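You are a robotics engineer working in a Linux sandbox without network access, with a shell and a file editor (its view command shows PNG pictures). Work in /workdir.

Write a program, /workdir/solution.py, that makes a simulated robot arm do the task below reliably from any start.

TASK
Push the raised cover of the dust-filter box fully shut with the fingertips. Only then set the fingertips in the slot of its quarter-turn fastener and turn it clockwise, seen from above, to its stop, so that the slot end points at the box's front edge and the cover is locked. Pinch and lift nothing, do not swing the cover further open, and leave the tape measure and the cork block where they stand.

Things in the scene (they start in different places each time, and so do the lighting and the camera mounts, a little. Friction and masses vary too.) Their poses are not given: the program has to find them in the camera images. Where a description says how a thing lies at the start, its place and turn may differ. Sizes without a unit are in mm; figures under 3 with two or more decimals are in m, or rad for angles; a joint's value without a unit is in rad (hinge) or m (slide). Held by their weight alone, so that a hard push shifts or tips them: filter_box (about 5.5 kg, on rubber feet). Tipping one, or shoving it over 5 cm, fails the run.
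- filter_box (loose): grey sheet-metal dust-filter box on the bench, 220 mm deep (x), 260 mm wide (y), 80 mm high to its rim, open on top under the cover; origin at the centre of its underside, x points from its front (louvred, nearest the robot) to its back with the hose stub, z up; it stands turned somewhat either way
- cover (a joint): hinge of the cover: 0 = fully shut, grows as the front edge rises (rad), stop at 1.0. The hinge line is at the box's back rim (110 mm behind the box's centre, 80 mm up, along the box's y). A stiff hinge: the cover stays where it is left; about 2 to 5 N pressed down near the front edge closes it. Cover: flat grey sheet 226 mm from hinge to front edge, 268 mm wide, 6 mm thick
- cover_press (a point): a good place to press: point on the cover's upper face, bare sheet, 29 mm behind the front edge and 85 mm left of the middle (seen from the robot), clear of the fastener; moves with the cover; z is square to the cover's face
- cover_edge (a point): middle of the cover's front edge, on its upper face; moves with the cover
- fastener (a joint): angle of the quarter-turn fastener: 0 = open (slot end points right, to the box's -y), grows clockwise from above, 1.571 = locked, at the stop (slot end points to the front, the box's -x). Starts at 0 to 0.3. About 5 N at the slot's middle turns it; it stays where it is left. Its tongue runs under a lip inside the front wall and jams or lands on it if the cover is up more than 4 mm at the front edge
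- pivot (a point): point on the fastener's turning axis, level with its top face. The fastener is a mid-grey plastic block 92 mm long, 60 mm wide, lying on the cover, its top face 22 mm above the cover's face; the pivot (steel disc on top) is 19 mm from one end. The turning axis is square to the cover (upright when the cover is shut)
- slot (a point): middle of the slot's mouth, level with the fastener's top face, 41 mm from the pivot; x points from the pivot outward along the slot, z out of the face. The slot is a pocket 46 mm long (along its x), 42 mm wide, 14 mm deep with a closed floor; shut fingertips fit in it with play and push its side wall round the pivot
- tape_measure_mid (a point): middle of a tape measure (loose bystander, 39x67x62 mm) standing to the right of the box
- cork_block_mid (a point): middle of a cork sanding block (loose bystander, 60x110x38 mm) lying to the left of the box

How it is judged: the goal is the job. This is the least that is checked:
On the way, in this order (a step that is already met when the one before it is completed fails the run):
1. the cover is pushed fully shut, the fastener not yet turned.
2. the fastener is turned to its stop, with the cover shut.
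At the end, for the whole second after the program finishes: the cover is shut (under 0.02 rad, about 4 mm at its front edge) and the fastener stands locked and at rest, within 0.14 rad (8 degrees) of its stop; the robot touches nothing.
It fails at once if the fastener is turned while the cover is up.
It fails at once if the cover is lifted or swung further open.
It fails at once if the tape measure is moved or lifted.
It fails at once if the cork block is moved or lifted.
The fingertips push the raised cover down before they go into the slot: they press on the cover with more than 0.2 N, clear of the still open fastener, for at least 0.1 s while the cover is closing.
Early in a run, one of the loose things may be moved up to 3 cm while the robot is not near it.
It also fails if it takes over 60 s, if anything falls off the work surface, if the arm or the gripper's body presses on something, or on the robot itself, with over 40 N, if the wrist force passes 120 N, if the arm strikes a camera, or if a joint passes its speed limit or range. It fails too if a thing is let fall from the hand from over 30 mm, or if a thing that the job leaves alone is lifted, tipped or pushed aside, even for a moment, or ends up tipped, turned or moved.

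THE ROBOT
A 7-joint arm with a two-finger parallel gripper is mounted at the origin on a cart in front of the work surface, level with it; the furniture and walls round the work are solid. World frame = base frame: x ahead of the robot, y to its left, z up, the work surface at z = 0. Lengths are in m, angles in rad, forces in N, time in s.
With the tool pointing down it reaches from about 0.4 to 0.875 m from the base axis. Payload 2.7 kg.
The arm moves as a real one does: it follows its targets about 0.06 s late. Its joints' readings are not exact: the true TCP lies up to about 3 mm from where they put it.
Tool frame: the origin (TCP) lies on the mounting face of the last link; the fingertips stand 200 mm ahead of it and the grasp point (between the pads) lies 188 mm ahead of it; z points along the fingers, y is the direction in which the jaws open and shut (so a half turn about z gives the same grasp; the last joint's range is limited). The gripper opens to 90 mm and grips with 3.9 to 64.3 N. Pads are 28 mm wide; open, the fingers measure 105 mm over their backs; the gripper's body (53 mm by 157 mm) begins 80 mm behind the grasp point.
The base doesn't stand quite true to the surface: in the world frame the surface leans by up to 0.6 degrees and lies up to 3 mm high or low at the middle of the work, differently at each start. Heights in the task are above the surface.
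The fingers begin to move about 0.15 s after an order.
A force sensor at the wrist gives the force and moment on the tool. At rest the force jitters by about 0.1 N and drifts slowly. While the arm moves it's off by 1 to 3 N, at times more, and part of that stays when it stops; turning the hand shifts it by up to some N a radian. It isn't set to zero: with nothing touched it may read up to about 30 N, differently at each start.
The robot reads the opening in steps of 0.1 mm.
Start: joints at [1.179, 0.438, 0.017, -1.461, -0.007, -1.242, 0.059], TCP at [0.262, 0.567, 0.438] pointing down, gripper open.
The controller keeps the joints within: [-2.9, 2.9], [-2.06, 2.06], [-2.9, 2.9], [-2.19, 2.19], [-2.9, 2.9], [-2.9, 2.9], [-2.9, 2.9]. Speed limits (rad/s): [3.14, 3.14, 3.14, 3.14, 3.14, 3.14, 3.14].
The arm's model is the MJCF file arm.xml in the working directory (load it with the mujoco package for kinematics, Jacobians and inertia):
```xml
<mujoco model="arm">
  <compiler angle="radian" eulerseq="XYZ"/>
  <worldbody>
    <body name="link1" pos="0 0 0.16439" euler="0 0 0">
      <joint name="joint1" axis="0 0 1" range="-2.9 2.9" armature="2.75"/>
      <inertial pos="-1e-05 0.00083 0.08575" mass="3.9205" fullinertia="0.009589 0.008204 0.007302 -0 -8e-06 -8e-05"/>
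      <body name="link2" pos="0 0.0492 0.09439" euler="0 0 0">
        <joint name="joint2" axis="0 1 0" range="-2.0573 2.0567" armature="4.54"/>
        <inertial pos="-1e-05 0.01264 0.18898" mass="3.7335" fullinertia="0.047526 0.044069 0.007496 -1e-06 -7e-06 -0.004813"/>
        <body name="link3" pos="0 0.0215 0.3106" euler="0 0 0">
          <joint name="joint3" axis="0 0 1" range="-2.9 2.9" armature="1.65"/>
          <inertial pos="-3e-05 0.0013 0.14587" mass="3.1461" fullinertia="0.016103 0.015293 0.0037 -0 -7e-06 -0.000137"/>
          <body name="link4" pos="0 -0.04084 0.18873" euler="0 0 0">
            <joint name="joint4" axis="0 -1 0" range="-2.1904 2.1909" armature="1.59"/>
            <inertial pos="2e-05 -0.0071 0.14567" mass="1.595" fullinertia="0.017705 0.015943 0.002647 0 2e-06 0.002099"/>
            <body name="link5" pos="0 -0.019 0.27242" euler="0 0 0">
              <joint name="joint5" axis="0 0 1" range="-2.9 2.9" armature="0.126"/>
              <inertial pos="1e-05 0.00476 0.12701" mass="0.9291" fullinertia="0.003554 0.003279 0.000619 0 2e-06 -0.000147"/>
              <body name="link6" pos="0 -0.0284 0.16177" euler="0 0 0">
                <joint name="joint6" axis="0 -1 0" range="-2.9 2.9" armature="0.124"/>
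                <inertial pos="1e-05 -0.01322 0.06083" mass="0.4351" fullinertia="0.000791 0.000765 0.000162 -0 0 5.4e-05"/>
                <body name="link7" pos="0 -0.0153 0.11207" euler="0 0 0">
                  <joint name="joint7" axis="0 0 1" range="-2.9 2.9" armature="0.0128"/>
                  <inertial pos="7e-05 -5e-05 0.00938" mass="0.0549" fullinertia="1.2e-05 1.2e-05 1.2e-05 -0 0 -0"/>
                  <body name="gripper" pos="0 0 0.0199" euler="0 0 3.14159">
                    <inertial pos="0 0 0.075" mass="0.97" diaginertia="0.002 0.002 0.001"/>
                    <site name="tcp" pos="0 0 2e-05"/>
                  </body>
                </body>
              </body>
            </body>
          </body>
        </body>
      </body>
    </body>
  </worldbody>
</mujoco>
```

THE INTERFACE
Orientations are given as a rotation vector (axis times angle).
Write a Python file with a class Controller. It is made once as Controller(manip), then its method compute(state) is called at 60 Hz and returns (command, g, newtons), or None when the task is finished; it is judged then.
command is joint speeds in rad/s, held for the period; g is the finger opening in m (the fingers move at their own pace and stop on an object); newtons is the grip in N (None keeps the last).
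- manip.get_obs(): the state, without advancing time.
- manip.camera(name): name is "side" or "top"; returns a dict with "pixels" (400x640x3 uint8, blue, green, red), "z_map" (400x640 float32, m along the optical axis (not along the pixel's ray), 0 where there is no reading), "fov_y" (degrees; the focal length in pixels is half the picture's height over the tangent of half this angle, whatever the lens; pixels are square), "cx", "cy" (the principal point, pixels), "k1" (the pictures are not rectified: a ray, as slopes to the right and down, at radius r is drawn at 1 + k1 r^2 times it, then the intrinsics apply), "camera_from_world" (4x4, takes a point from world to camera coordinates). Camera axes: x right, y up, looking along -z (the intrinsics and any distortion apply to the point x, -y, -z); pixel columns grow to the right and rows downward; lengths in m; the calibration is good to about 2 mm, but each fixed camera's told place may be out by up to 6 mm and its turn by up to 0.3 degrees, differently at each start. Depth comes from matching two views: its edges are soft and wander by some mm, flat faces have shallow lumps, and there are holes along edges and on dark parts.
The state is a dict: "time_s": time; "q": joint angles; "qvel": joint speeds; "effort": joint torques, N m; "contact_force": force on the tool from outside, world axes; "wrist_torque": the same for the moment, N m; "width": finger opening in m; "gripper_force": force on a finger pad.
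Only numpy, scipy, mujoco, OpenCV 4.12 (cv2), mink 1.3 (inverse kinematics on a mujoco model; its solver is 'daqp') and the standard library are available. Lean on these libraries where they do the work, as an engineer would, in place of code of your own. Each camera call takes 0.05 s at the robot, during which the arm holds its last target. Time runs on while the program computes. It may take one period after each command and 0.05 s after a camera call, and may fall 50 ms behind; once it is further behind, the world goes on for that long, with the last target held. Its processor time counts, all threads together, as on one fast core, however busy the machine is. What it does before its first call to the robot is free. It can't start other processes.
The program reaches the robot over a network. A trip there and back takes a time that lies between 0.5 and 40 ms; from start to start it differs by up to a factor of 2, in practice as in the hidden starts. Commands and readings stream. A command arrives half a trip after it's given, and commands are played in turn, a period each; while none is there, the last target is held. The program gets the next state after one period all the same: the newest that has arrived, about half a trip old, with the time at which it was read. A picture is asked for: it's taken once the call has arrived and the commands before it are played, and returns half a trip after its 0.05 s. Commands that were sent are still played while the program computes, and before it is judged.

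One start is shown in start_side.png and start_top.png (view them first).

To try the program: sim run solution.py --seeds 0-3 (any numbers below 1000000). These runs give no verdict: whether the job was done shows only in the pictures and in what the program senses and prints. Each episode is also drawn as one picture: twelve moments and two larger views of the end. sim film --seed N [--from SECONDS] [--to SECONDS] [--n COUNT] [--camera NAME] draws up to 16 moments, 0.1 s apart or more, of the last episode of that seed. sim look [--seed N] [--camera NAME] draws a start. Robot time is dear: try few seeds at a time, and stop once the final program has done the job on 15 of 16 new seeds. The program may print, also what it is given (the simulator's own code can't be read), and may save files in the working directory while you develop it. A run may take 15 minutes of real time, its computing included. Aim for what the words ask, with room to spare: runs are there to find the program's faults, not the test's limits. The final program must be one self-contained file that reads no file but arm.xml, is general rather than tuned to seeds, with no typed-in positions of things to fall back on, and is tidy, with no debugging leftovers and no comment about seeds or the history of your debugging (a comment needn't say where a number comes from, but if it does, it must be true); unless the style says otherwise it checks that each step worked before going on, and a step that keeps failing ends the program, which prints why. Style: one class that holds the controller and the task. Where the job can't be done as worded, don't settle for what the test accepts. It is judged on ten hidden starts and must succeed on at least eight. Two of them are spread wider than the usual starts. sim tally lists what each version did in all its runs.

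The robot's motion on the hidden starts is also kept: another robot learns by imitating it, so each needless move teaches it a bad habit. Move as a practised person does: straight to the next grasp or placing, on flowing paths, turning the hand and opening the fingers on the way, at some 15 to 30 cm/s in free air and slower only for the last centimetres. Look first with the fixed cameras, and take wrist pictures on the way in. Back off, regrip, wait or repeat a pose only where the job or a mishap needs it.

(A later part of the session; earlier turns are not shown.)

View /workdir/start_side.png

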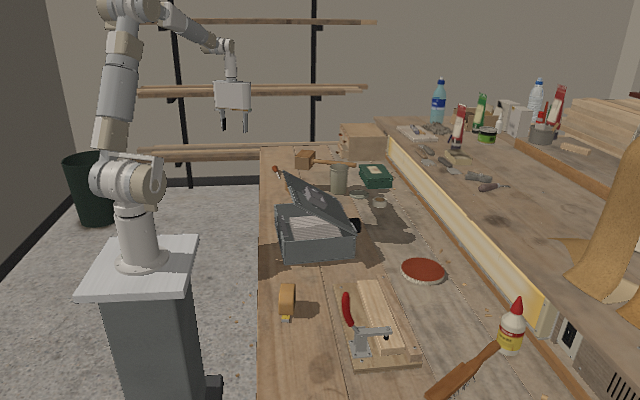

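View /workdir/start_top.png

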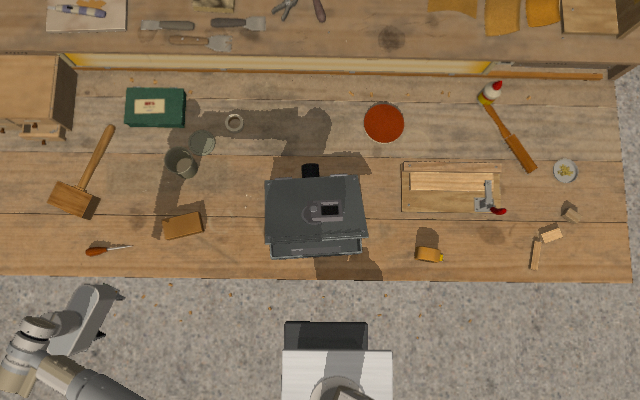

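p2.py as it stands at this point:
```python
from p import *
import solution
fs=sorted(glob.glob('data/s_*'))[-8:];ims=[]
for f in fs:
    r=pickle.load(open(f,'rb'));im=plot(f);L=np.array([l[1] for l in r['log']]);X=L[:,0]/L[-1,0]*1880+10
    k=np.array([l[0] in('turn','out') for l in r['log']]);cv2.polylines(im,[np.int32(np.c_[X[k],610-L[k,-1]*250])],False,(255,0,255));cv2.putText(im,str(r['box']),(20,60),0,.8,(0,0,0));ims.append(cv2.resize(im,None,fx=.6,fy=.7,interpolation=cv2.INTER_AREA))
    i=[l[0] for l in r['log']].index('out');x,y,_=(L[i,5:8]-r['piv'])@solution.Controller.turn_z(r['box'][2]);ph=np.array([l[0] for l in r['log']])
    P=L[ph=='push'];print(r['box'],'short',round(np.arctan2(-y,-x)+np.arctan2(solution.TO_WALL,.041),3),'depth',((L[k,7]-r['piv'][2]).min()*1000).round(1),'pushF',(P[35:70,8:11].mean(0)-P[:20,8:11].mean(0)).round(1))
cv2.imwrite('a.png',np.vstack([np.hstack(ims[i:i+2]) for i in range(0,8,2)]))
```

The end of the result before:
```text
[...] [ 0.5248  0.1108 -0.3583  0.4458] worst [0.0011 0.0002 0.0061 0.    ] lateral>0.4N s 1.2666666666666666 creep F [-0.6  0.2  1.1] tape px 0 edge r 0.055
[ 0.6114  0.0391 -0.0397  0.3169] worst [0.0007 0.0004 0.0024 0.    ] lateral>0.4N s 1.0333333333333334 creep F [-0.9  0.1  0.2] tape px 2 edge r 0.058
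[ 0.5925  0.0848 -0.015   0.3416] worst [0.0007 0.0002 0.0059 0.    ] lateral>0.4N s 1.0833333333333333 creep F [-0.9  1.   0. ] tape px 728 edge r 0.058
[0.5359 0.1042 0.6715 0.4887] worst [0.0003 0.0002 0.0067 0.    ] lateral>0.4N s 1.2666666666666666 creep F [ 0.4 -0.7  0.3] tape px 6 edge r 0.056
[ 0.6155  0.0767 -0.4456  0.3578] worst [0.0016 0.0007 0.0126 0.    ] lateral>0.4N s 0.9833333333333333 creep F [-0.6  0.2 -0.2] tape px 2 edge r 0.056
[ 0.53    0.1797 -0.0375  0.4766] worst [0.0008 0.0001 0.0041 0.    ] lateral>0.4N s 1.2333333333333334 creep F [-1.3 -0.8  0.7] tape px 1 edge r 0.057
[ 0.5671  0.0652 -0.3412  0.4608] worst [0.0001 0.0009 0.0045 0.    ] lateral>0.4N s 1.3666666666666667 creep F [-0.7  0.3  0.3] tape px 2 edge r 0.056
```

```bash
cd /workdir; sim film --seed 11 --from 0 --to 3 --n 12 --camera top; (cat solution.py; echo "PROBE=0;FAKE=1"; cat devtail.py) > dev.py; sim run dev.py --seeds 20-23; sed -i 's/\[-8:\]/[-4:]/; s/range(0,8,2)/range(0,4,2)/' p2.py; python p2.py
```

```text
picture: /workdir/pics/part_0_11.png
seed 20: ran (10.07 s)
  peaks (forces smoothed over 0.04 s; joint_speed as a share of its limit): {'wrist_N': 19.24, 'joint_speed': 0.49}
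  printed:
    box [ 0.5791 -0.016   0.0255  0.4089] 0.06 side [0.0067 0.0073 0.0067 0.    ]
    fake [-0.0137 -0.0267  0.06    0.    ]
    moved [ 0.0128  0.0267 -0.0646  0.    ]
    gap -0.0006
    hand [-0.0019 -0.006  -0.    ] fast (array([-0.1386,  0.    ,  0.028 ]), np.float64(0.03131729792447177))
    shift [0. 0. 0.]
    stop True 1.758 0.56
    Locked: cover seen at 0.009 rad, fastener at 1.54 rad.
seed 21: ran (9.7 s)
  peaks (forces smoothed over 0.04 s; joint_speed as a share of its limit): {'wrist_N': 20.32, 'joint_speed': 0.49}
  printed:
    box [ 0.536   0.0257 -0.0119  0.487 ] 0.3 side [-0.01   -0.0089  0.0091  0.    ]
    fake [0.0179 0.0241 0.06   0.    ]
    moved [-0.0184 -0.0243 -0.065   0.    ]
    gap -0.0019
    hand [0.0041 0.0049 0.    ] fast (array([-0.1384, -0.0004,  0.028 ]), np.float64(0.2985998404671546))
    shift [0. 0. 0.]
    stop True 1.688 0.55
    Locked: cover seen at 0.001 rad, fastener at 1.50 rad.
seed 22: ran (9.44 s)
  peaks (forces smoothed over 0.04 s; joint_speed as a share of its limit): {'wrist_N': 18.96, 'joint_speed': 0.49}
  printed:
    box [0.5517 0.1245 0.2529 0.4375] 0.32 side [-0.0027  0.0037  0.0058  0.    ]
    fake [0.0273 0.0124 0.06   0.    ]
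    moved [-0.0255 -0.0119 -0.0593  0.    ]
    gap -0.0034
    hand [ 0.0008 -0.0029 -0.    ] fast (array([-0.1404,  0.0001,  0.028 ]), np.float64(0.30298691255591625))
    shift [0. 0. 0.]
    stop True 1.688 0.67
    Locked: cover seen at 0.007 rad, fastener at 1.48 rad.
seed 23: ran (9.92 s)
  peaks (forces smoothed over 0.04 s; joint_speed as a share of its limit): {'wrist_N': 14.58, 'joint_speed': 0.49}
  printed:
    box [ 0.5958  0.0404 -0.6151  0.4913] 0.29 side [-0.0046  0.0036  0.007   0.    ]
    fake [0.0111 0.0279 0.06   0.    ]
    moved [-0.0117 -0.0278 -0.0609  0.    ]
    gap -0.0003
    hand [ 0.0001 -0.005  -0.    ] fast (array([-0.1388, -0.0014,  0.028 ]), np.float64(0.2571345120573671))
    shift [0. 0. 0.]
    stop True 1.744 0.57
    Locked: cover seen at 0.002 rad, fastener at 1.52 rad.
seed 20 drawn, picture: /workdir/pics/film_24_20.png
seed 21 drawn, picture: /workdir/pics/film_24_21.png
seed 22 drawn, picture: /workdir/pics/film_24_22.png
seed 23 drawn, picture: /workdir/pics/film_24_23.png
4 run
[ 0.5355  0.0254 -0.0168  0.    ] short 0.033 depth -11.8 pushF [-0.  -0.2  0.1]
[ 0.5782 -0.016   0.0209  0.    ] short 0.019 depth -12.3 pushF [ 0.4 -0.   0.5]
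[0.5536 0.1249 0.2536 0.    ] short 0.048 depth -11.9 pushF [-0.3 -0.3  0.5]
[ 0.5952  0.0405 -0.6159  0.    ] short 0.062 depth -12.0 pushF [-0.4 -1.1  0.9]
```

View /workdir/pics/part_0_11.png

View /workdir/a.png

```bash
cd /workdir; cat solution.py; awk 'length>105' solution.py
```

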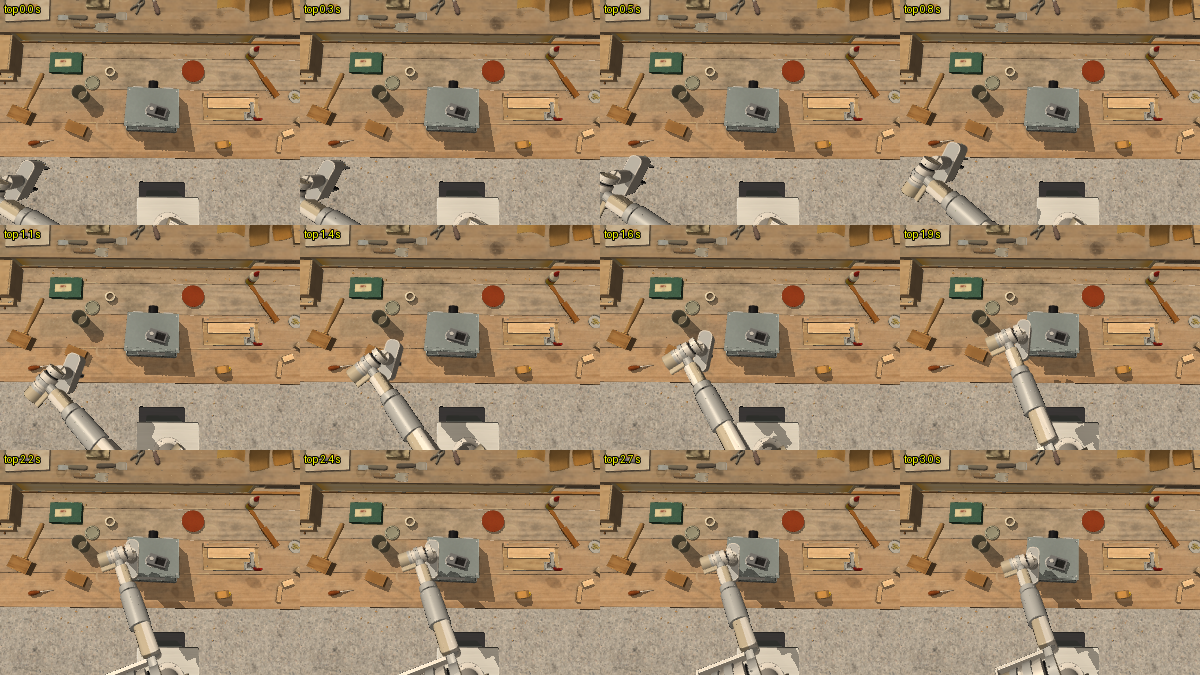

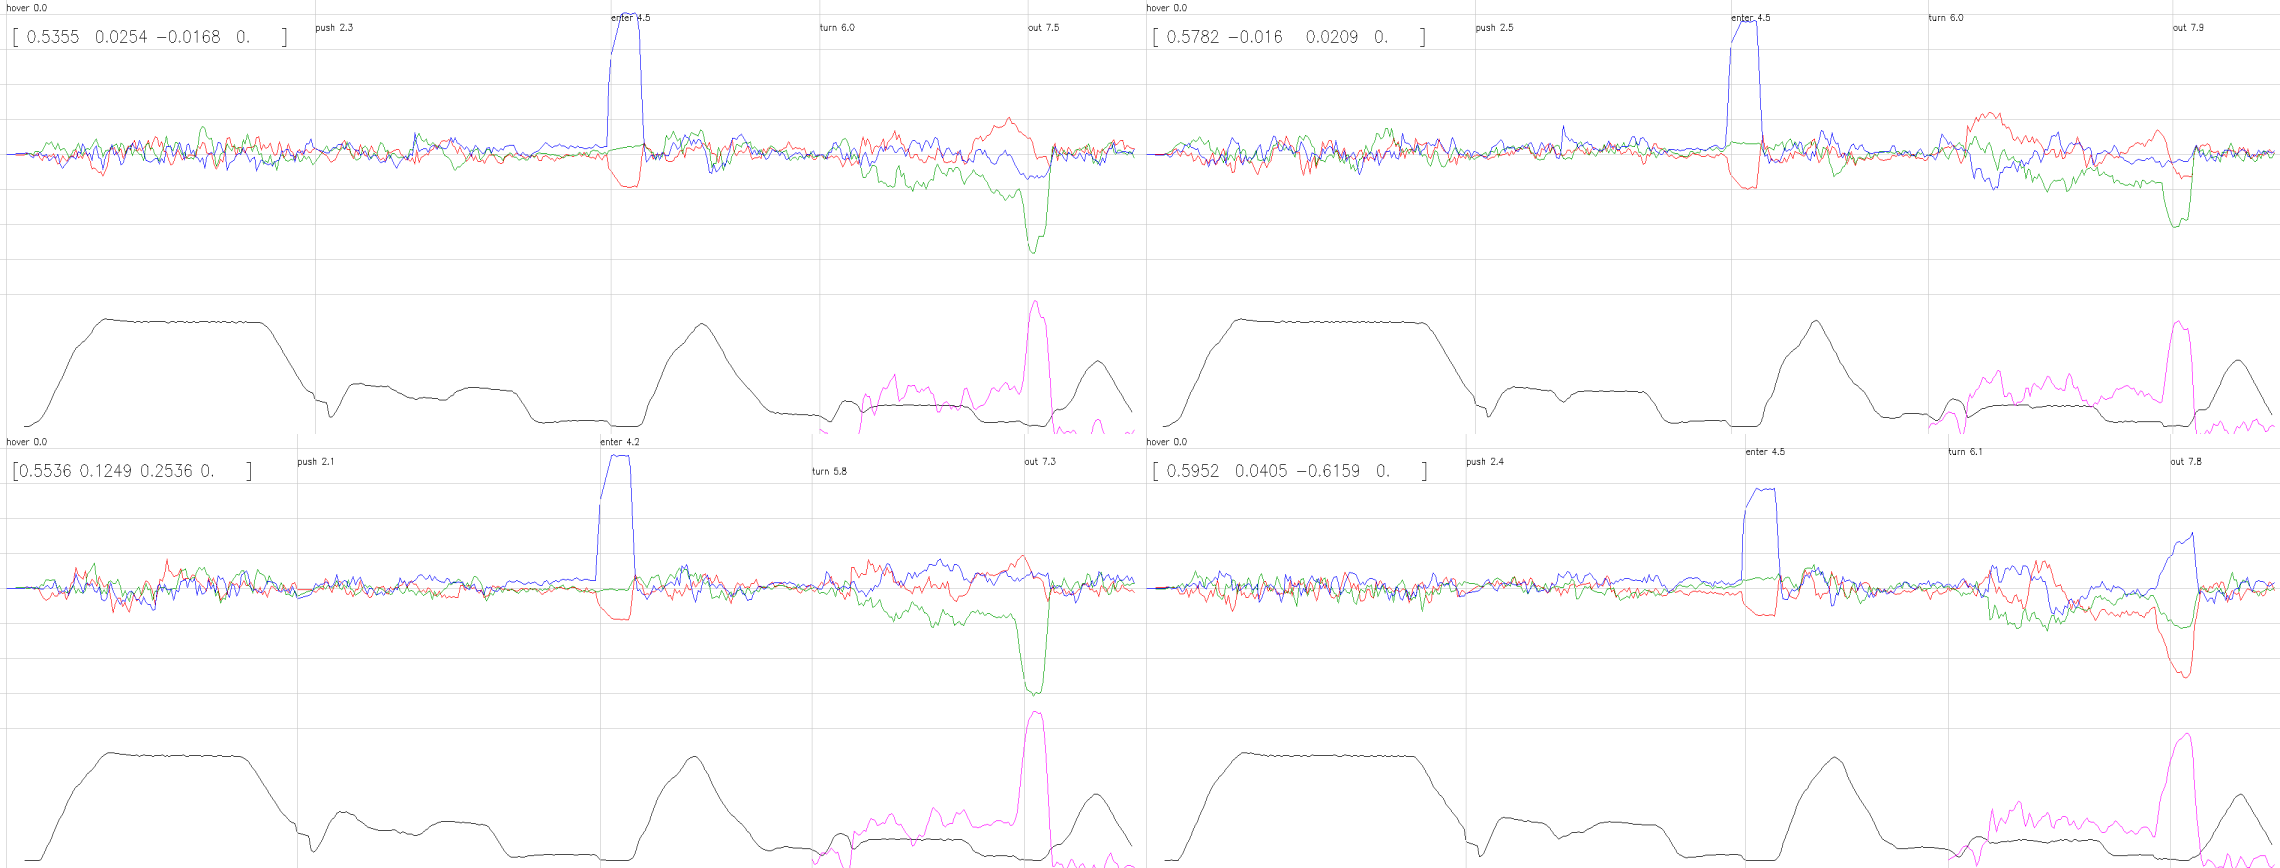

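```text
"""Push the filter box's cover shut, then lock its quarter-turn fastener."""
import cv2
import mink
import mujoco
import numpy as np
from scipy.optimize import least_squares
from scipy.spatial.transform import Rotation

DT = 1 / 60
UP = np.array([0.0, 0.0, 1.0])

# Geometry, m. The cover's frame has its origin on the hinge and the box's axes when shut.
BOX_HALF = np.array([0.110, 0.130, 0.040])
HINGE = np.array([0.110, 0.0, 0.080])
COVER_LENGTH, COVER_WIDTH, COVER_THICKNESS = 0.226, 0.268, 0.006
PRESS = np.array([-0.190, 0.085, COVER_THICKNESS])
PIVOT = np.array([-0.138, 0.0, COVER_THICKNESS + 0.022])
DISC_RADIUS, DISC_SETBACK = 0.011, 0.003  # the disc's middle lies off the axis, away from the slot
SLOT_RADIUS, SLOT_WIDTH, SLOT_DEPTH = 0.041, 0.042, 0.014
FASTENER_MIDDLE, FASTENER_HALF = np.array([0.027, 0, -0.011]), np.array([0.046, 0.030, 0.011])
FINGER_LENGTH, FINGER_HALF_WIDTH, FINGER_HALF_THICKNESS = 0.200, 0.014, 0.0075
HAND_HALF, HAND_CORNER = np.array([0.0265, 0.0785]), 0.022
LOCKED = np.pi / 2

# The fingertips sink in the slot while turning, so that their friction holds the cover down.
ENTRY_DEPTH, FINAL_DEPTH = 0.0075, 0.0085
# The hand turns ahead of the slot, so that the fingertips' outer edge pushes, on the longest lever.
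LEAD = 0.2
TO_WALL = SLOT_WIDTH / 2 - FINGER_HALF_WIDTH * np.sin(LEAD) - FINGER_HALF_THICKNESS * np.cos(LEAD)

# Motion, m/s and m/s^2.
FREE_SPEED, PUSH_SPEED, TURN_SPEED, ENTRY_SPEED, CREEP_SPEED = 0.30, 0.10, 0.06, 0.03, 0.018
ACCELERATION = 0.6


class Controller:
    class Failure(Exception):
        """A step could not be done."""

    def __init__(self, manip):
        self.manip = manip
        spec = mujoco.MjSpec.from_file("arm.xml")
        spec.body("gripper").add_site(name="tip", pos=[0, 0, FINGER_LENGTH])
        self.model = spec.compile()
        self.sensed = mujoco.MjData(self.model)
        self.reference = mink.Configuration(self.model)
        self.tip_task = mink.FrameTask("tip", "site", position_cost=1.0, orientation_cost=0.1)
        self.posture_task = mink.PostureTask(self.model, cost=[0, 0, 0.01, 0, 0, 0, 0], gain=0.02)
        self.posture_task.set_target(np.zeros(7))
        self.limits = [
            mink.ConfigurationLimit(self.model, gain=0.2, min_distance_from_limits=0.03),
            mink.VelocityLimit(self.model, {f"joint{i}": 2.0 for i in range(1, 8)}),
        ]
        self.state = None
        self.forces, self.zero = [], np.zeros(3)
        self.pose, self.speed = None, 0.0  # commanded fingertips: x, y, z, heading of the jaw axis
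        self.rays, self.benches = {}, {}  # by camera
        self.bench = None  # the work surface: z = bench . (x, y, 1)
        self.box = self.side_box = None  # x, y, yaw, cover angle, as the top and side cameras see it
        self.pivot = None  # the fastener's, in the arm's coordinates
        self.angle = 0.15  # the fastener's: the middle of its starting range until it is seen
        self.steps = self.task()

    def compute(self, state):
        self.state = state
        self.forces.append(np.array(state["contact_force"]))
        try:
            return next(self.steps), 0.0, 20.0
        except StopIteration:
            return None
        except self.Failure as failure:
            print("Stopped:", failure)
            return None

    # ---------------------------------------------------------------- task

    def task(self):
        self.reference.update(np.array(self.state["q"]))
        tip, axes = self.tool()
        self.pose = np.r_[tip, np.arctan2(axes[1, 1], axes[0, 1])]
        self.survey()
        yield from self.approach()
        yield from self.shut_cover()
        self.aim_at_fastener()
        for _ in range(2):
            yield from self.enter_slot()
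            met_stop = yield from self.turn_fastener()
            yield from self.withdraw()
            cover, self.angle = self.inspect()
            if cover > 0.06:
                raise self.Failure(f"the cover stands {cover:.2f} rad open")
            if met_stop and self.angle > LOCKED - 0.3:
                print(f"Locked: cover seen at {cover:.3f} rad, fastener at {self.angle:.2f} rad.")
                return
        raise self.Failure(f"the fastener does not reach its stop; it is at {self.angle:.2f} rad")

    def survey(self):
        """Find the bench, the box and the fastener before moving."""
        top, side = self.look("top"), self.look("side")
        self.box = self.fit_box(top, self.find_box(top), self.angle)
        fastener = self.find_fastener(top, self.box)
        if fastener is not None:  # its picture is sharper than the box's depth edges
            pivot, self.angle = fastener
            self.box[:2] += (self.cover_frame(self.box, top["bench"])[0] @ (pivot - PIVOT))[:2]
        self.side_box = self.fit_box(side, self.box, self.angle, fit_cover=False)
        # The bench is nearer to z = 0 than the cameras can tell, so their height counts only in part.
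        self.bench = (top["bench"] + side["bench"]) / 2
        self.bench[2] -= 0.6 * self.bench @ [*self.box[:2], 1]

    def approach(self):
        """Swing in over the cover's edge and see whether the box has been moved meanwhile."""
        axes, hinge = self.cover_frame(self.box, self.bench)
        goal = self.press_pose(self.box[3] + 0.1)
        goal[2] = (hinge + axes @ [-COVER_LENGTH, 0, COVER_THICKNESS])[2] + 0.025
        leave = 0.35 * (goal - self.pose)[:3] + 0.03 * UP
        yield from self.follow(self.curve(goal, leave, -0.06 * UP), FREE_SPEED, 0.05)
        seen = self.fit_box(self.look("side"), self.side_box, self.angle, fit_cover=False,
                            gates=(0.045, 0.02, 0.012, 0.008))
        shift = seen - self.side_box
        if np.linalg.norm(shift[:2]) > 0.005 or abs(shift[2]) > 0.04:
            self.box[:3] += shift[:3]
            self.side_box = seen

    def shut_cover(self):
        """Push along the cover's arc until it bears on the rim."""
        self.tare()
        arc = np.array([self.press_pose(angle) for angle in np.linspace(self.box[3], 0.04, 40)])
        tangent = (arc[1] - arc[0])[:3]
        lead_in = self.curve(arc[0], -0.012 * UP, 0.012 * tangent / np.linalg.norm(tangent))
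        yield from self.follow(np.vstack([lead_in, arc[1:]]), PUSH_SPEED, CREEP_SPEED,
                               until=lambda: self.force()[2] > 16)
        for force in (9, 20):
            bears = yield from self.follow(self.curve(self.press_pose(-0.11)), CREEP_SPEED,
                                           until=lambda: self.force()[2] > force)
            gap = self.tool()[0][2] - self.press_pose(0)[2]
            if bears and gap < 0.009:
                self.box[3] = 0.0
                return
        yield from self.follow(self.curve(self.pose + [0, 0, 0.05, 0]), FREE_SPEED)
        raise self.Failure(f"the cover did not shut; the push ended {gap * 1000:.0f} mm above it")

    def aim_at_fastener(self):
        """Place the pivot relative to the hand: sideways by one picture of both, height by touch."""
        top = self.look("top")
        pivot = PIVOT
        fastener = self.find_fastener(top, self.box)
        if fastener is not None:  # the arm or its shadow may hide it
            pivot, self.angle = fastener
        axes, hinge = self.cover_frame(self.box, top["bench"])
        self.pivot = hinge + axes @ pivot - self.hand_offset(top)
        tip = self.tool()[0]
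        self.pivot[2] = tip[2] + self.bench[:2] @ (self.pivot - tip)[:2] + PIVOT[2] - COVER_THICKNESS

    def enter_slot(self):
        """Hop to the slot and go in; after landing on its rim, try a little to each side."""
        for shift in ((0, 0), (0.007, 0), (-0.007, 0), (0, 0.009), (0, -0.009)):
            shift = self.turn_z(self.box[2] - LOCKED - self.angle) @ [*shift, 0]
            above = self.slot_pose(self.angle, 0.005) + np.r_[shift, 0]
            reach = np.linalg.norm((above - self.pose)[:2])
            hop = self.curve(above, UP * (0.008 + 0.35 * reach), -UP * (0.003 + 0.25 * reach))
            yield from self.follow(hop, FREE_SPEED, ENTRY_SPEED)
            self.tare()
            inside = above - [0, 0, 0.005 + ENTRY_DEPTH, 0]
            blocked = yield from self.follow(self.curve(inside), ENTRY_SPEED,
                                             until=lambda: self.force()[2] > 5)
            if not blocked or self.tool()[0][2] < self.pivot[2] - 0.004:
                self.pivot += shift
                return
        yield from self.withdraw()
        raise self.Failure("the fingertips do not go into the slot")

    def turn_fastener(self):
        """Push the slot's wall round the pivot. Returns whether the stop was felt where it belongs."""
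        self.tare()
        first = min(self.angle, LOCKED - 0.35)
        arc = np.array([self.turn_pose(angle) for angle in np.linspace(first, LOCKED - 0.06, 50)])
        tangent = (arc[2] - arc[1])[:3]
        lead_in = self.curve(arc[1], arrive=0.004 * tangent / np.linalg.norm(tangent))
        resisted = yield from self.follow(np.vstack([lead_in, arc[2:]]), TURN_SPEED, CREEP_SPEED,
                                          until=lambda: self.resistance() > 0.9)
        if not resisted:
            friction = max(self.resistance(20), 0.15)
            arc = np.array([self.turn_pose(LOCKED + more) for more in np.linspace(-0.06, 0.5, 20)])
            resisted = yield from self.follow(arc, CREEP_SPEED,
                                              until=lambda: self.resistance() > friction + 0.35)
        x, y, _ = (self.tool()[0] - self.pivot) @ self.turn_z(self.box[2])
        short_of_stop = np.arctan2(-y, -x) + np.arctan2(TO_WALL, SLOT_RADIUS)
        return resisted and short_of_stop < 0.15

    def withdraw(self):
        """Ease off the slot's wall and rise clear."""
        back = 0.013 * self.turn_z(self.pose[3] + LEAD)[:, 0]
        goal = self.pose + np.r_[back + 0.06 * UP, 0]
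        yield from self.follow(self.curve(goal, 1.4 * back, 0.055 * UP), FREE_SPEED)

    def inspect(self):
        """The cover's and the fastener's angles as the side camera sees them."""
        side = self.look("side")
        box = self.fit_box(side, np.r_[self.side_box[:3], 0.0], LOCKED)
        axes, hinge = self.cover_frame(box, side["bench"])
        points = (side["points"][side["in_reach"]] - hinge) @ axes - PIVOT
        points = points[(abs(points[:, 2] + 0.003) < 0.009) & (np.hypot(*points.T[:2]) < 0.09)]
        angles = np.arange(-0.1, 1.9, 0.02)
        misfit = [np.clip(self.block_distance(points @ self.turn_z(-LOCKED - angle), FASTENER_MIDDLE,
                                              FASTENER_HALF - [0, 0.008, 0]), 0, 0.02) for angle in angles]
        return box[3], angles[np.argmin(np.sum(np.square(misfit), axis=1))]

    def press_pose(self, cover_angle):
        """Fingertips on the cover; on the slope it is their front edge that touches."""
        axes, hinge = self.cover_frame(np.r_[self.box[:3], cover_angle], self.bench)
        edge_to_middle = FINGER_HALF_THICKNESS * self.turn_z(self.box[2])[:, 0]
        return np.r_[hinge + axes @ PRESS + edge_to_middle, self.box[2]]

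    def slot_pose(self, angle, height, ahead=0.0, lead=0.0):
        """Fingertips over the slot at a fastener angle, `ahead` of its middle in the turn."""
        offset = self.turn_z(self.box[2] - LOCKED - angle) @ [SLOT_RADIUS, -ahead, height]
        return np.r_[self.pivot + offset, self.box[2] - angle - lead]

    def turn_pose(self, angle):
        """Fingertips against the slot's leading wall."""
        depth = np.interp(angle, [0.2, LOCKED], [ENTRY_DEPTH, FINAL_DEPTH])
        return self.slot_pose(angle, -depth, TO_WALL, LEAD)

    # ---------------------------------------------------------------- motion

    def tool(self):
        """The fingertips' place and axes by the joint readings."""
        self.sensed.qpos[:] = self.state["q"]
        mujoco.mj_kinematics(self.model, self.sensed)
        site = self.sensed.site("tip")
        return site.xpos.copy(), site.xmat.reshape(3, 3).copy()

    def force(self, samples=2):
        return np.mean(self.forces[-samples:], axis=0) - self.zero

    def tare(self):
        self.zero = np.mean(self.forces[-12:], axis=0)

    def resistance(self, samples=2):
        """The fastener's moment against the turn. Unlike the force, wall friction adds nothing to it."""
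        tip, axes = self.tool()
        pushing_edge = tip - axes @ [FINGER_HALF_WIDTH, FINGER_HALF_THICKNESS, 0]
        return np.cross(pushing_edge - self.pivot, self.force(samples))[2]

    def command(self, pose):
        """Joint speeds that take the downward tool to (x, y, z, heading of the jaw axis)."""
        self.pose = np.array(pose)
        jaws = self.turn_z(pose[3])[:, 0]
        rotation = mink.SO3.from_matrix(np.column_stack([np.cross(jaws, -UP), jaws, -UP]))
        self.tip_task.set_target(mink.SE3.from_rotation_and_translation(rotation, self.pose[:3]))
        speeds = mink.solve_ik(self.reference, [self.tip_task, self.posture_task], DT, "daqp",
                               damping=1e-6, limits=self.limits)
        self.reference.integrate_inplace(speeds, DT)
        return speeds

    def follow(self, path, top_speed, end_speed=0.0, until=None):
        """Run along a dense list of poses. Returns True if `until` cut the move short."""
        legs = np.diff(path[:, :3], axis=0)
        lengths = np.maximum(np.linalg.norm(legs, axis=1), 1e-9)
        along = np.r_[0, np.cumsum(lengths)]
        bends = np.linalg.norm(np.diff(legs / lengths[:, None], axis=0), axis=1) / lengths[1:]
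        allowed = np.r_[np.inf, np.sqrt(ACCELERATION / (bends + 1e-9)), end_speed]
        allowed = np.minimum(allowed, top_speed)
        squared = allowed ** 2 + 2 * ACCELERATION * along
        squared = np.minimum.accumulate(squared[::-1])[::-1] - 2 * ACCELERATION * along
        done = 0.0
        while done < along[-1]:
            if until and until():
                self.speed = 0.0
                return True
            limit = np.sqrt(max(np.interp(done + self.speed * DT / 2, along, squared), 2e-5))
            self.speed = min(self.speed + ACCELERATION * DT, limit)
            done += self.speed * DT
            yield self.command([np.interp(done, along, column) for column in path.T])
        return False

    def curve(self, goal, leave=(0, 0, 0), arrive=(0, 0, 0)):
        """Cubic Bezier path from the present pose to `goal`, turning the hand on the way."""
        t = np.linspace(0, 1, 80)[:, None]
        a, b = self.pose[:3], goal[:3]
        points = ((1 - t) ** 3 * a + 3 * (1 - t) ** 2 * t * (a + leave)
                  + 3 * (1 - t) * t ** 2 * (b - arrive) + t ** 3 * b)
        return np.hstack([points, self.pose[3] + (goal[3] - self.pose[3]) * t * t * (3 - 2 * t)])

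    # ---------------------------------------------------------------- geometry

    @staticmethod
    def turn_z(angle):
        c, s = np.cos(angle), np.sin(angle)
        return np.array([[c, -s, 0], [s, c, 0], [0, 0, 1]])

    @staticmethod
    def turn_y(angle):
        c, s = np.cos(angle), np.sin(angle)
        return np.array([[c, 0, s], [0, 1, 0], [-s, 0, c]])

    @staticmethod
    def block_distance(points, centre, half):
        excess = np.abs(points - centre) - half
        return np.linalg.norm(np.maximum(excess, 0), axis=1) + np.minimum(excess.max(axis=1), 0)

    def box_frame(self, box, bench):
        """Axes and origin of a box (x, y, yaw, cover angle) on the plane z = bench . (x, y, 1)."""
        lean = Rotation.from_rotvec([bench[1], -bench[0], 0]).as_matrix()
        return lean @ self.turn_z(box[2]), np.array([box[0], box[1], bench @ [box[0], box[1], 1]])

    def cover_frame(self, box, bench):
        axes, origin = self.box_frame(box, bench)
        return axes @ self.turn_y(box[3]), origin + axes @ HINGE

    # ---------------------------------------------------------------- vision

    def look(self, name):
        """A picture with its world points; the first one also gives the bench's plane."""
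        view = dict(self.manip.camera(name))
        depth = view["z_map"]
        view["focal"] = depth.shape[0] / 2 / np.tan(np.radians(view["fov_y"]) / 2)
        to_world = np.linalg.inv(view["camera_from_world"])
        view["eye"] = to_world[:3, 3]
        if name not in self.rays:
            rows, columns = np.indices(depth.shape, dtype=np.float32)
            x, y = (columns - view["cx"]) / view["focal"], (rows - view["cy"]) / view["focal"]
            scale = np.ones_like(x)
            for _ in range(4):
                scale = 1 + view["k1"] * (x * x + y * y) / scale ** 2
            rays = np.dstack([x / scale, -y / scale, -np.ones_like(x)]) @ to_world[:3, :3].T
            self.rays[name] = rays.astype(np.float32)
        points = self.rays[name] * depth[..., None] + view["eye"].astype(np.float32)
        x, y, z = np.moveaxis(points, -1, 0)
        view["points"] = points
        view["grey"] = np.float32(cv2.cvtColor(view["pixels"], cv2.COLOR_BGR2GRAY))
        view["in_reach"] = (depth > 0) & (x > 0.25) & (x < 0.92) & (abs(y) < 0.55) & (z > -0.03)
        if name not in self.benches:
            flat = points[view["in_reach"] & (z < 0.03) & (x > 0.35)][::5].astype(float)
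            terms, keep = np.c_[flat[:, :2], np.ones(len(flat))], slice(None)
            for gate in (0.012, 0.007, 0.006, 0.006):
                self.benches[name] = np.linalg.lstsq(terms[keep], flat[keep, 2], rcond=None)[0]
                keep = abs(terms @ self.benches[name] - flat[:, 2]) < gate
        view["bench"] = self.benches[name]
        return view

    @staticmethod
    def sample(view, image, points, interpolation=cv2.INTER_LINEAR):
        """An image's values at a grid of world points."""
        to_camera = view["camera_from_world"]
        x, y, z = np.moveaxis(points @ to_camera[:3, :3].T + to_camera[:3, 3], -1, 0)
        x, y = -x / z, y / z
        scale = view["focal"] * (1 + view["k1"] * (x * x + y * y))
        return cv2.remap(image, np.float32(view["cx"] + scale * x),
                         np.float32(view["cy"] + scale * y), interpolation)

    @staticmethod
    def grid(half_x, half_y, step):
        """Points on the plane z = 0, centred on the origin."""
        nx, ny = round(half_x / step), round(half_y / step)
        return np.moveaxis(np.mgrid[-nx:nx + 1, -ny:ny + 1, 0:1][..., 0], 0, -1) * step

    def find_box(self, view):
        """Rough box pose from the raised flat sheet that has the cover's size."""
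        raised = np.uint8(view["in_reach"] & (view["points"][..., 2] > 0.09))
        raised = cv2.morphologyEx(raised, cv2.MORPH_OPEN, np.ones((5, 5), np.uint8))
        _, labels, stats, _ = cv2.connectedComponentsWithStats(raised)
        for label in 1 + np.argsort(-stats[1:, cv2.CC_STAT_AREA])[:3]:
            points = sheet = view["points"][labels == label].astype(float)
            for gate in (0.03, 0.015, 0.008, 0.006):
                if len(sheet) < 500:
                    break
                centre = sheet.mean(axis=0)
                normal = np.linalg.eigh(np.cov(sheet.T))[1][:, 0]
                sheet = points[abs((points - centre) @ normal) < gate]
            if len(sheet) < 500:
                continue
            normal *= np.sign(normal[2])
            yaw, tilt = np.arctan2(normal[1], normal[0]), np.arccos(normal[2])
            axes = self.turn_z(yaw) @ self.turn_y(tilt)
            low, high = np.percentile((sheet - centre) @ axes, [2, 98], axis=0)
            if abs(high[1] - low[1] - COVER_WIDTH) < 0.08 and abs(yaw) < 1.3:
                edge = centre + axes @ [low[0], (low[1] + high[1]) / 2, 0]
                origin = edge + axes @ [COVER_LENGTH, 0, -COVER_THICKNESS] - self.turn_z(yaw) @ HINGE
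                return np.array([origin[0], origin[1], yaw, tilt])
        raise self.Failure("the top camera shows no raised cover")

    def box_distance(self, box, points, bench, angle):
        """Distance of points from the box's walls, its cover's face or its fastener at `angle`."""
        axes, origin = self.box_frame(box, bench)
        in_box = (points - origin) @ axes
        in_cover = (in_box - HINGE) @ self.turn_y(box[3])
        in_fastener = (in_cover - PIVOT) @ self.turn_z(-LOCKED - angle)
        walls = self.block_distance(in_box, [0, 0, BOX_HALF[2]], BOX_HALF)
        cover = self.block_distance(in_cover, [-COVER_LENGTH / 2, 0, COVER_THICKNESS],
                                    [COVER_LENGTH / 2, COVER_WIDTH / 2, 0])
        fastener = self.block_distance(in_fastener, FASTENER_MIDDLE, FASTENER_HALF)
        return np.minimum(np.minimum(abs(walls), cover), abs(fastener))

    def fit_box(self, view, box, angle, fit_cover=True, gates=(0.02, 0.008)):
        """Refine a box pose against the depth points, taking in only ever nearer ones."""
        free = 4 if fit_cover else 3

        def misfit(values, points):
            return self.box_distance(np.r_[values, box[free:]], points, view["bench"], angle)

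        points = view["points"][view["in_reach"]]
        near = (np.linalg.norm(points[:, :2] - box[:2], axis=1) < 0.22) & (points[:, 2] > 0.02)
        points = points[near].astype(float)
        for gate in gates:
            close = points[misfit(box[:free], points) < gate]
            if len(close) < 400:
                raise self.Failure("too little of the box is in sight")
            fit = least_squares(misfit, box[:free], args=(close[::1 + len(close) // 1200],),
                                loss="soft_l1", f_scale=gate / 3, x_scale=[1, 1, 8, 8][:free],
                                xtol=3e-4, ftol=3e-4, max_nfev=15)
            box = np.r_[fit.x, box[free:]]
        return box

    def find_fastener(self, view, box):
        """The pivot, in the cover's frame, and the angle, from bright disc and dark slot, or None."""
        axes, hinge = self.cover_frame(box, view["bench"])
        patch = self.sample(view, view["grey"], hinge + (PIVOT + self.grid(0.03, 0.03, 0.0005)) @ axes.T)
        shifts = self.grid(0.015, 0.015, 0.0005)
        template = np.float32(np.linalg.norm(shifts, axis=-1) < DISC_RADIUS)
        match = cv2.matchTemplate(patch, template, cv2.TM_CCOEFF_NORMED)
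        disc = PIVOT + shifts.reshape(-1, 3)[match.argmax()]
        pocket = self.grid(0.02, 0.018, 0.002).reshape(-1, 3)
        pocket += [DISC_SETBACK + SLOT_RADIUS, 0, -SLOT_DEPTH / 2]
        angles = np.arange(-0.5, 0.9, 0.02)
        pockets = hinge + (disc + [pocket @ self.turn_z(-LOCKED - angle).T for angle in angles]) @ axes.T
        shade = self.sample(view, view["grey"], pockets).mean(axis=1)
        heights = self.sample(view, view["points"], pockets)[..., 2] - pockets[..., 2]
        depths = self.sample(view, view["z_map"], pockets, cv2.INTER_NEAREST)
        hidden = np.mean((depths > 0) & (heights > 0.05))
        if match.max() < 0.7 or hidden > 0.2 or shade.min() > 0.8 * shade.max():
            return None
        weight = np.maximum(0.7 * shade.min() + 0.3 * shade.max() - shade, 0)
        angle = angles @ weight / weight.sum()
        return disc + DISC_SETBACK * self.turn_z(-LOCKED - angle)[:, 0], angle

    def hand_offset(self, view):
        """Where the top camera sees the hand's flat top, less where the joints put it."""
        tip, axes = self.tool()
        top = tip - FINGER_LENGTH * axes[:, 2]
        step, reach = 0.001, 18
        plane = self.grid(0.05, 0.10, step)
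        inner = np.abs(plane[..., :2]) - (HAND_HALF - HAND_CORNER)
        outline = np.linalg.norm(np.maximum(inner, 0), axis=-1) - HAND_CORNER

        # Depth gives the face's height and its rough place.
        seen = self.sample(view, view["points"], top + plane @ axes.T, cv2.INTER_NEAREST)
        below = (seen - top) @ axes[:, 2]
        face = (abs(below) < 0.015) & (outline < 0)
        if face.sum() < 800:
            return np.zeros(3)
        level = np.median(below[face])
        world = top + (plane + [0, 0, level]) @ axes.T
        below = (self.sample(view, view["points"], world, cv2.INTER_NEAREST) - top) @ axes[:, 2] - level
        face = abs(below) < 0.008
        crop = np.s_[reach:-reach, reach:-reach]
        rough = cv2.matchTemplate(np.float32(face) - np.float32(below > 0.015),
                                  np.float32(outline < 0)[crop], cv2.TM_CCORR)
        shifts = self.grid(reach * step, reach * step, step).reshape(-1, 3)
        rough = shifts[rough.argmax()]

        # The picture's edges along the outline, where the wrist does not hide it, sharpen that.
        brightness = np.log(self.sample(view, view["grey"], world) + 10)
        slopes = np.gradient(cv2.GaussianBlur(brightness, (0, 0), 1.0))
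        rim = np.argwhere(abs(outline) <= step / 2)
        normals = np.array([slope[tuple(rim.T)] for slope in np.gradient(outline, step)])
        clear = cv2.dilate(np.uint8(face), np.ones((11, 11), np.uint8)) > 0
        shifts = shifts[np.linalg.norm(shifts - rough, axis=1) < 0.0065]
        scores = []
        for shift in np.rint(shifts[:, :2] / step).astype(int):
            at = tuple((rim + shift).T)
            across = abs(slopes[0][at] * normals[0] + slopes[1][at] * normals[1])
            scores.append(np.sqrt(across) @ clear[at])
        return axes @ shifts[np.argmax(scores)]
                                              FASTENER_HALF - [0, 0.008, 0]), 0, 0.02) for angle in angles]
```

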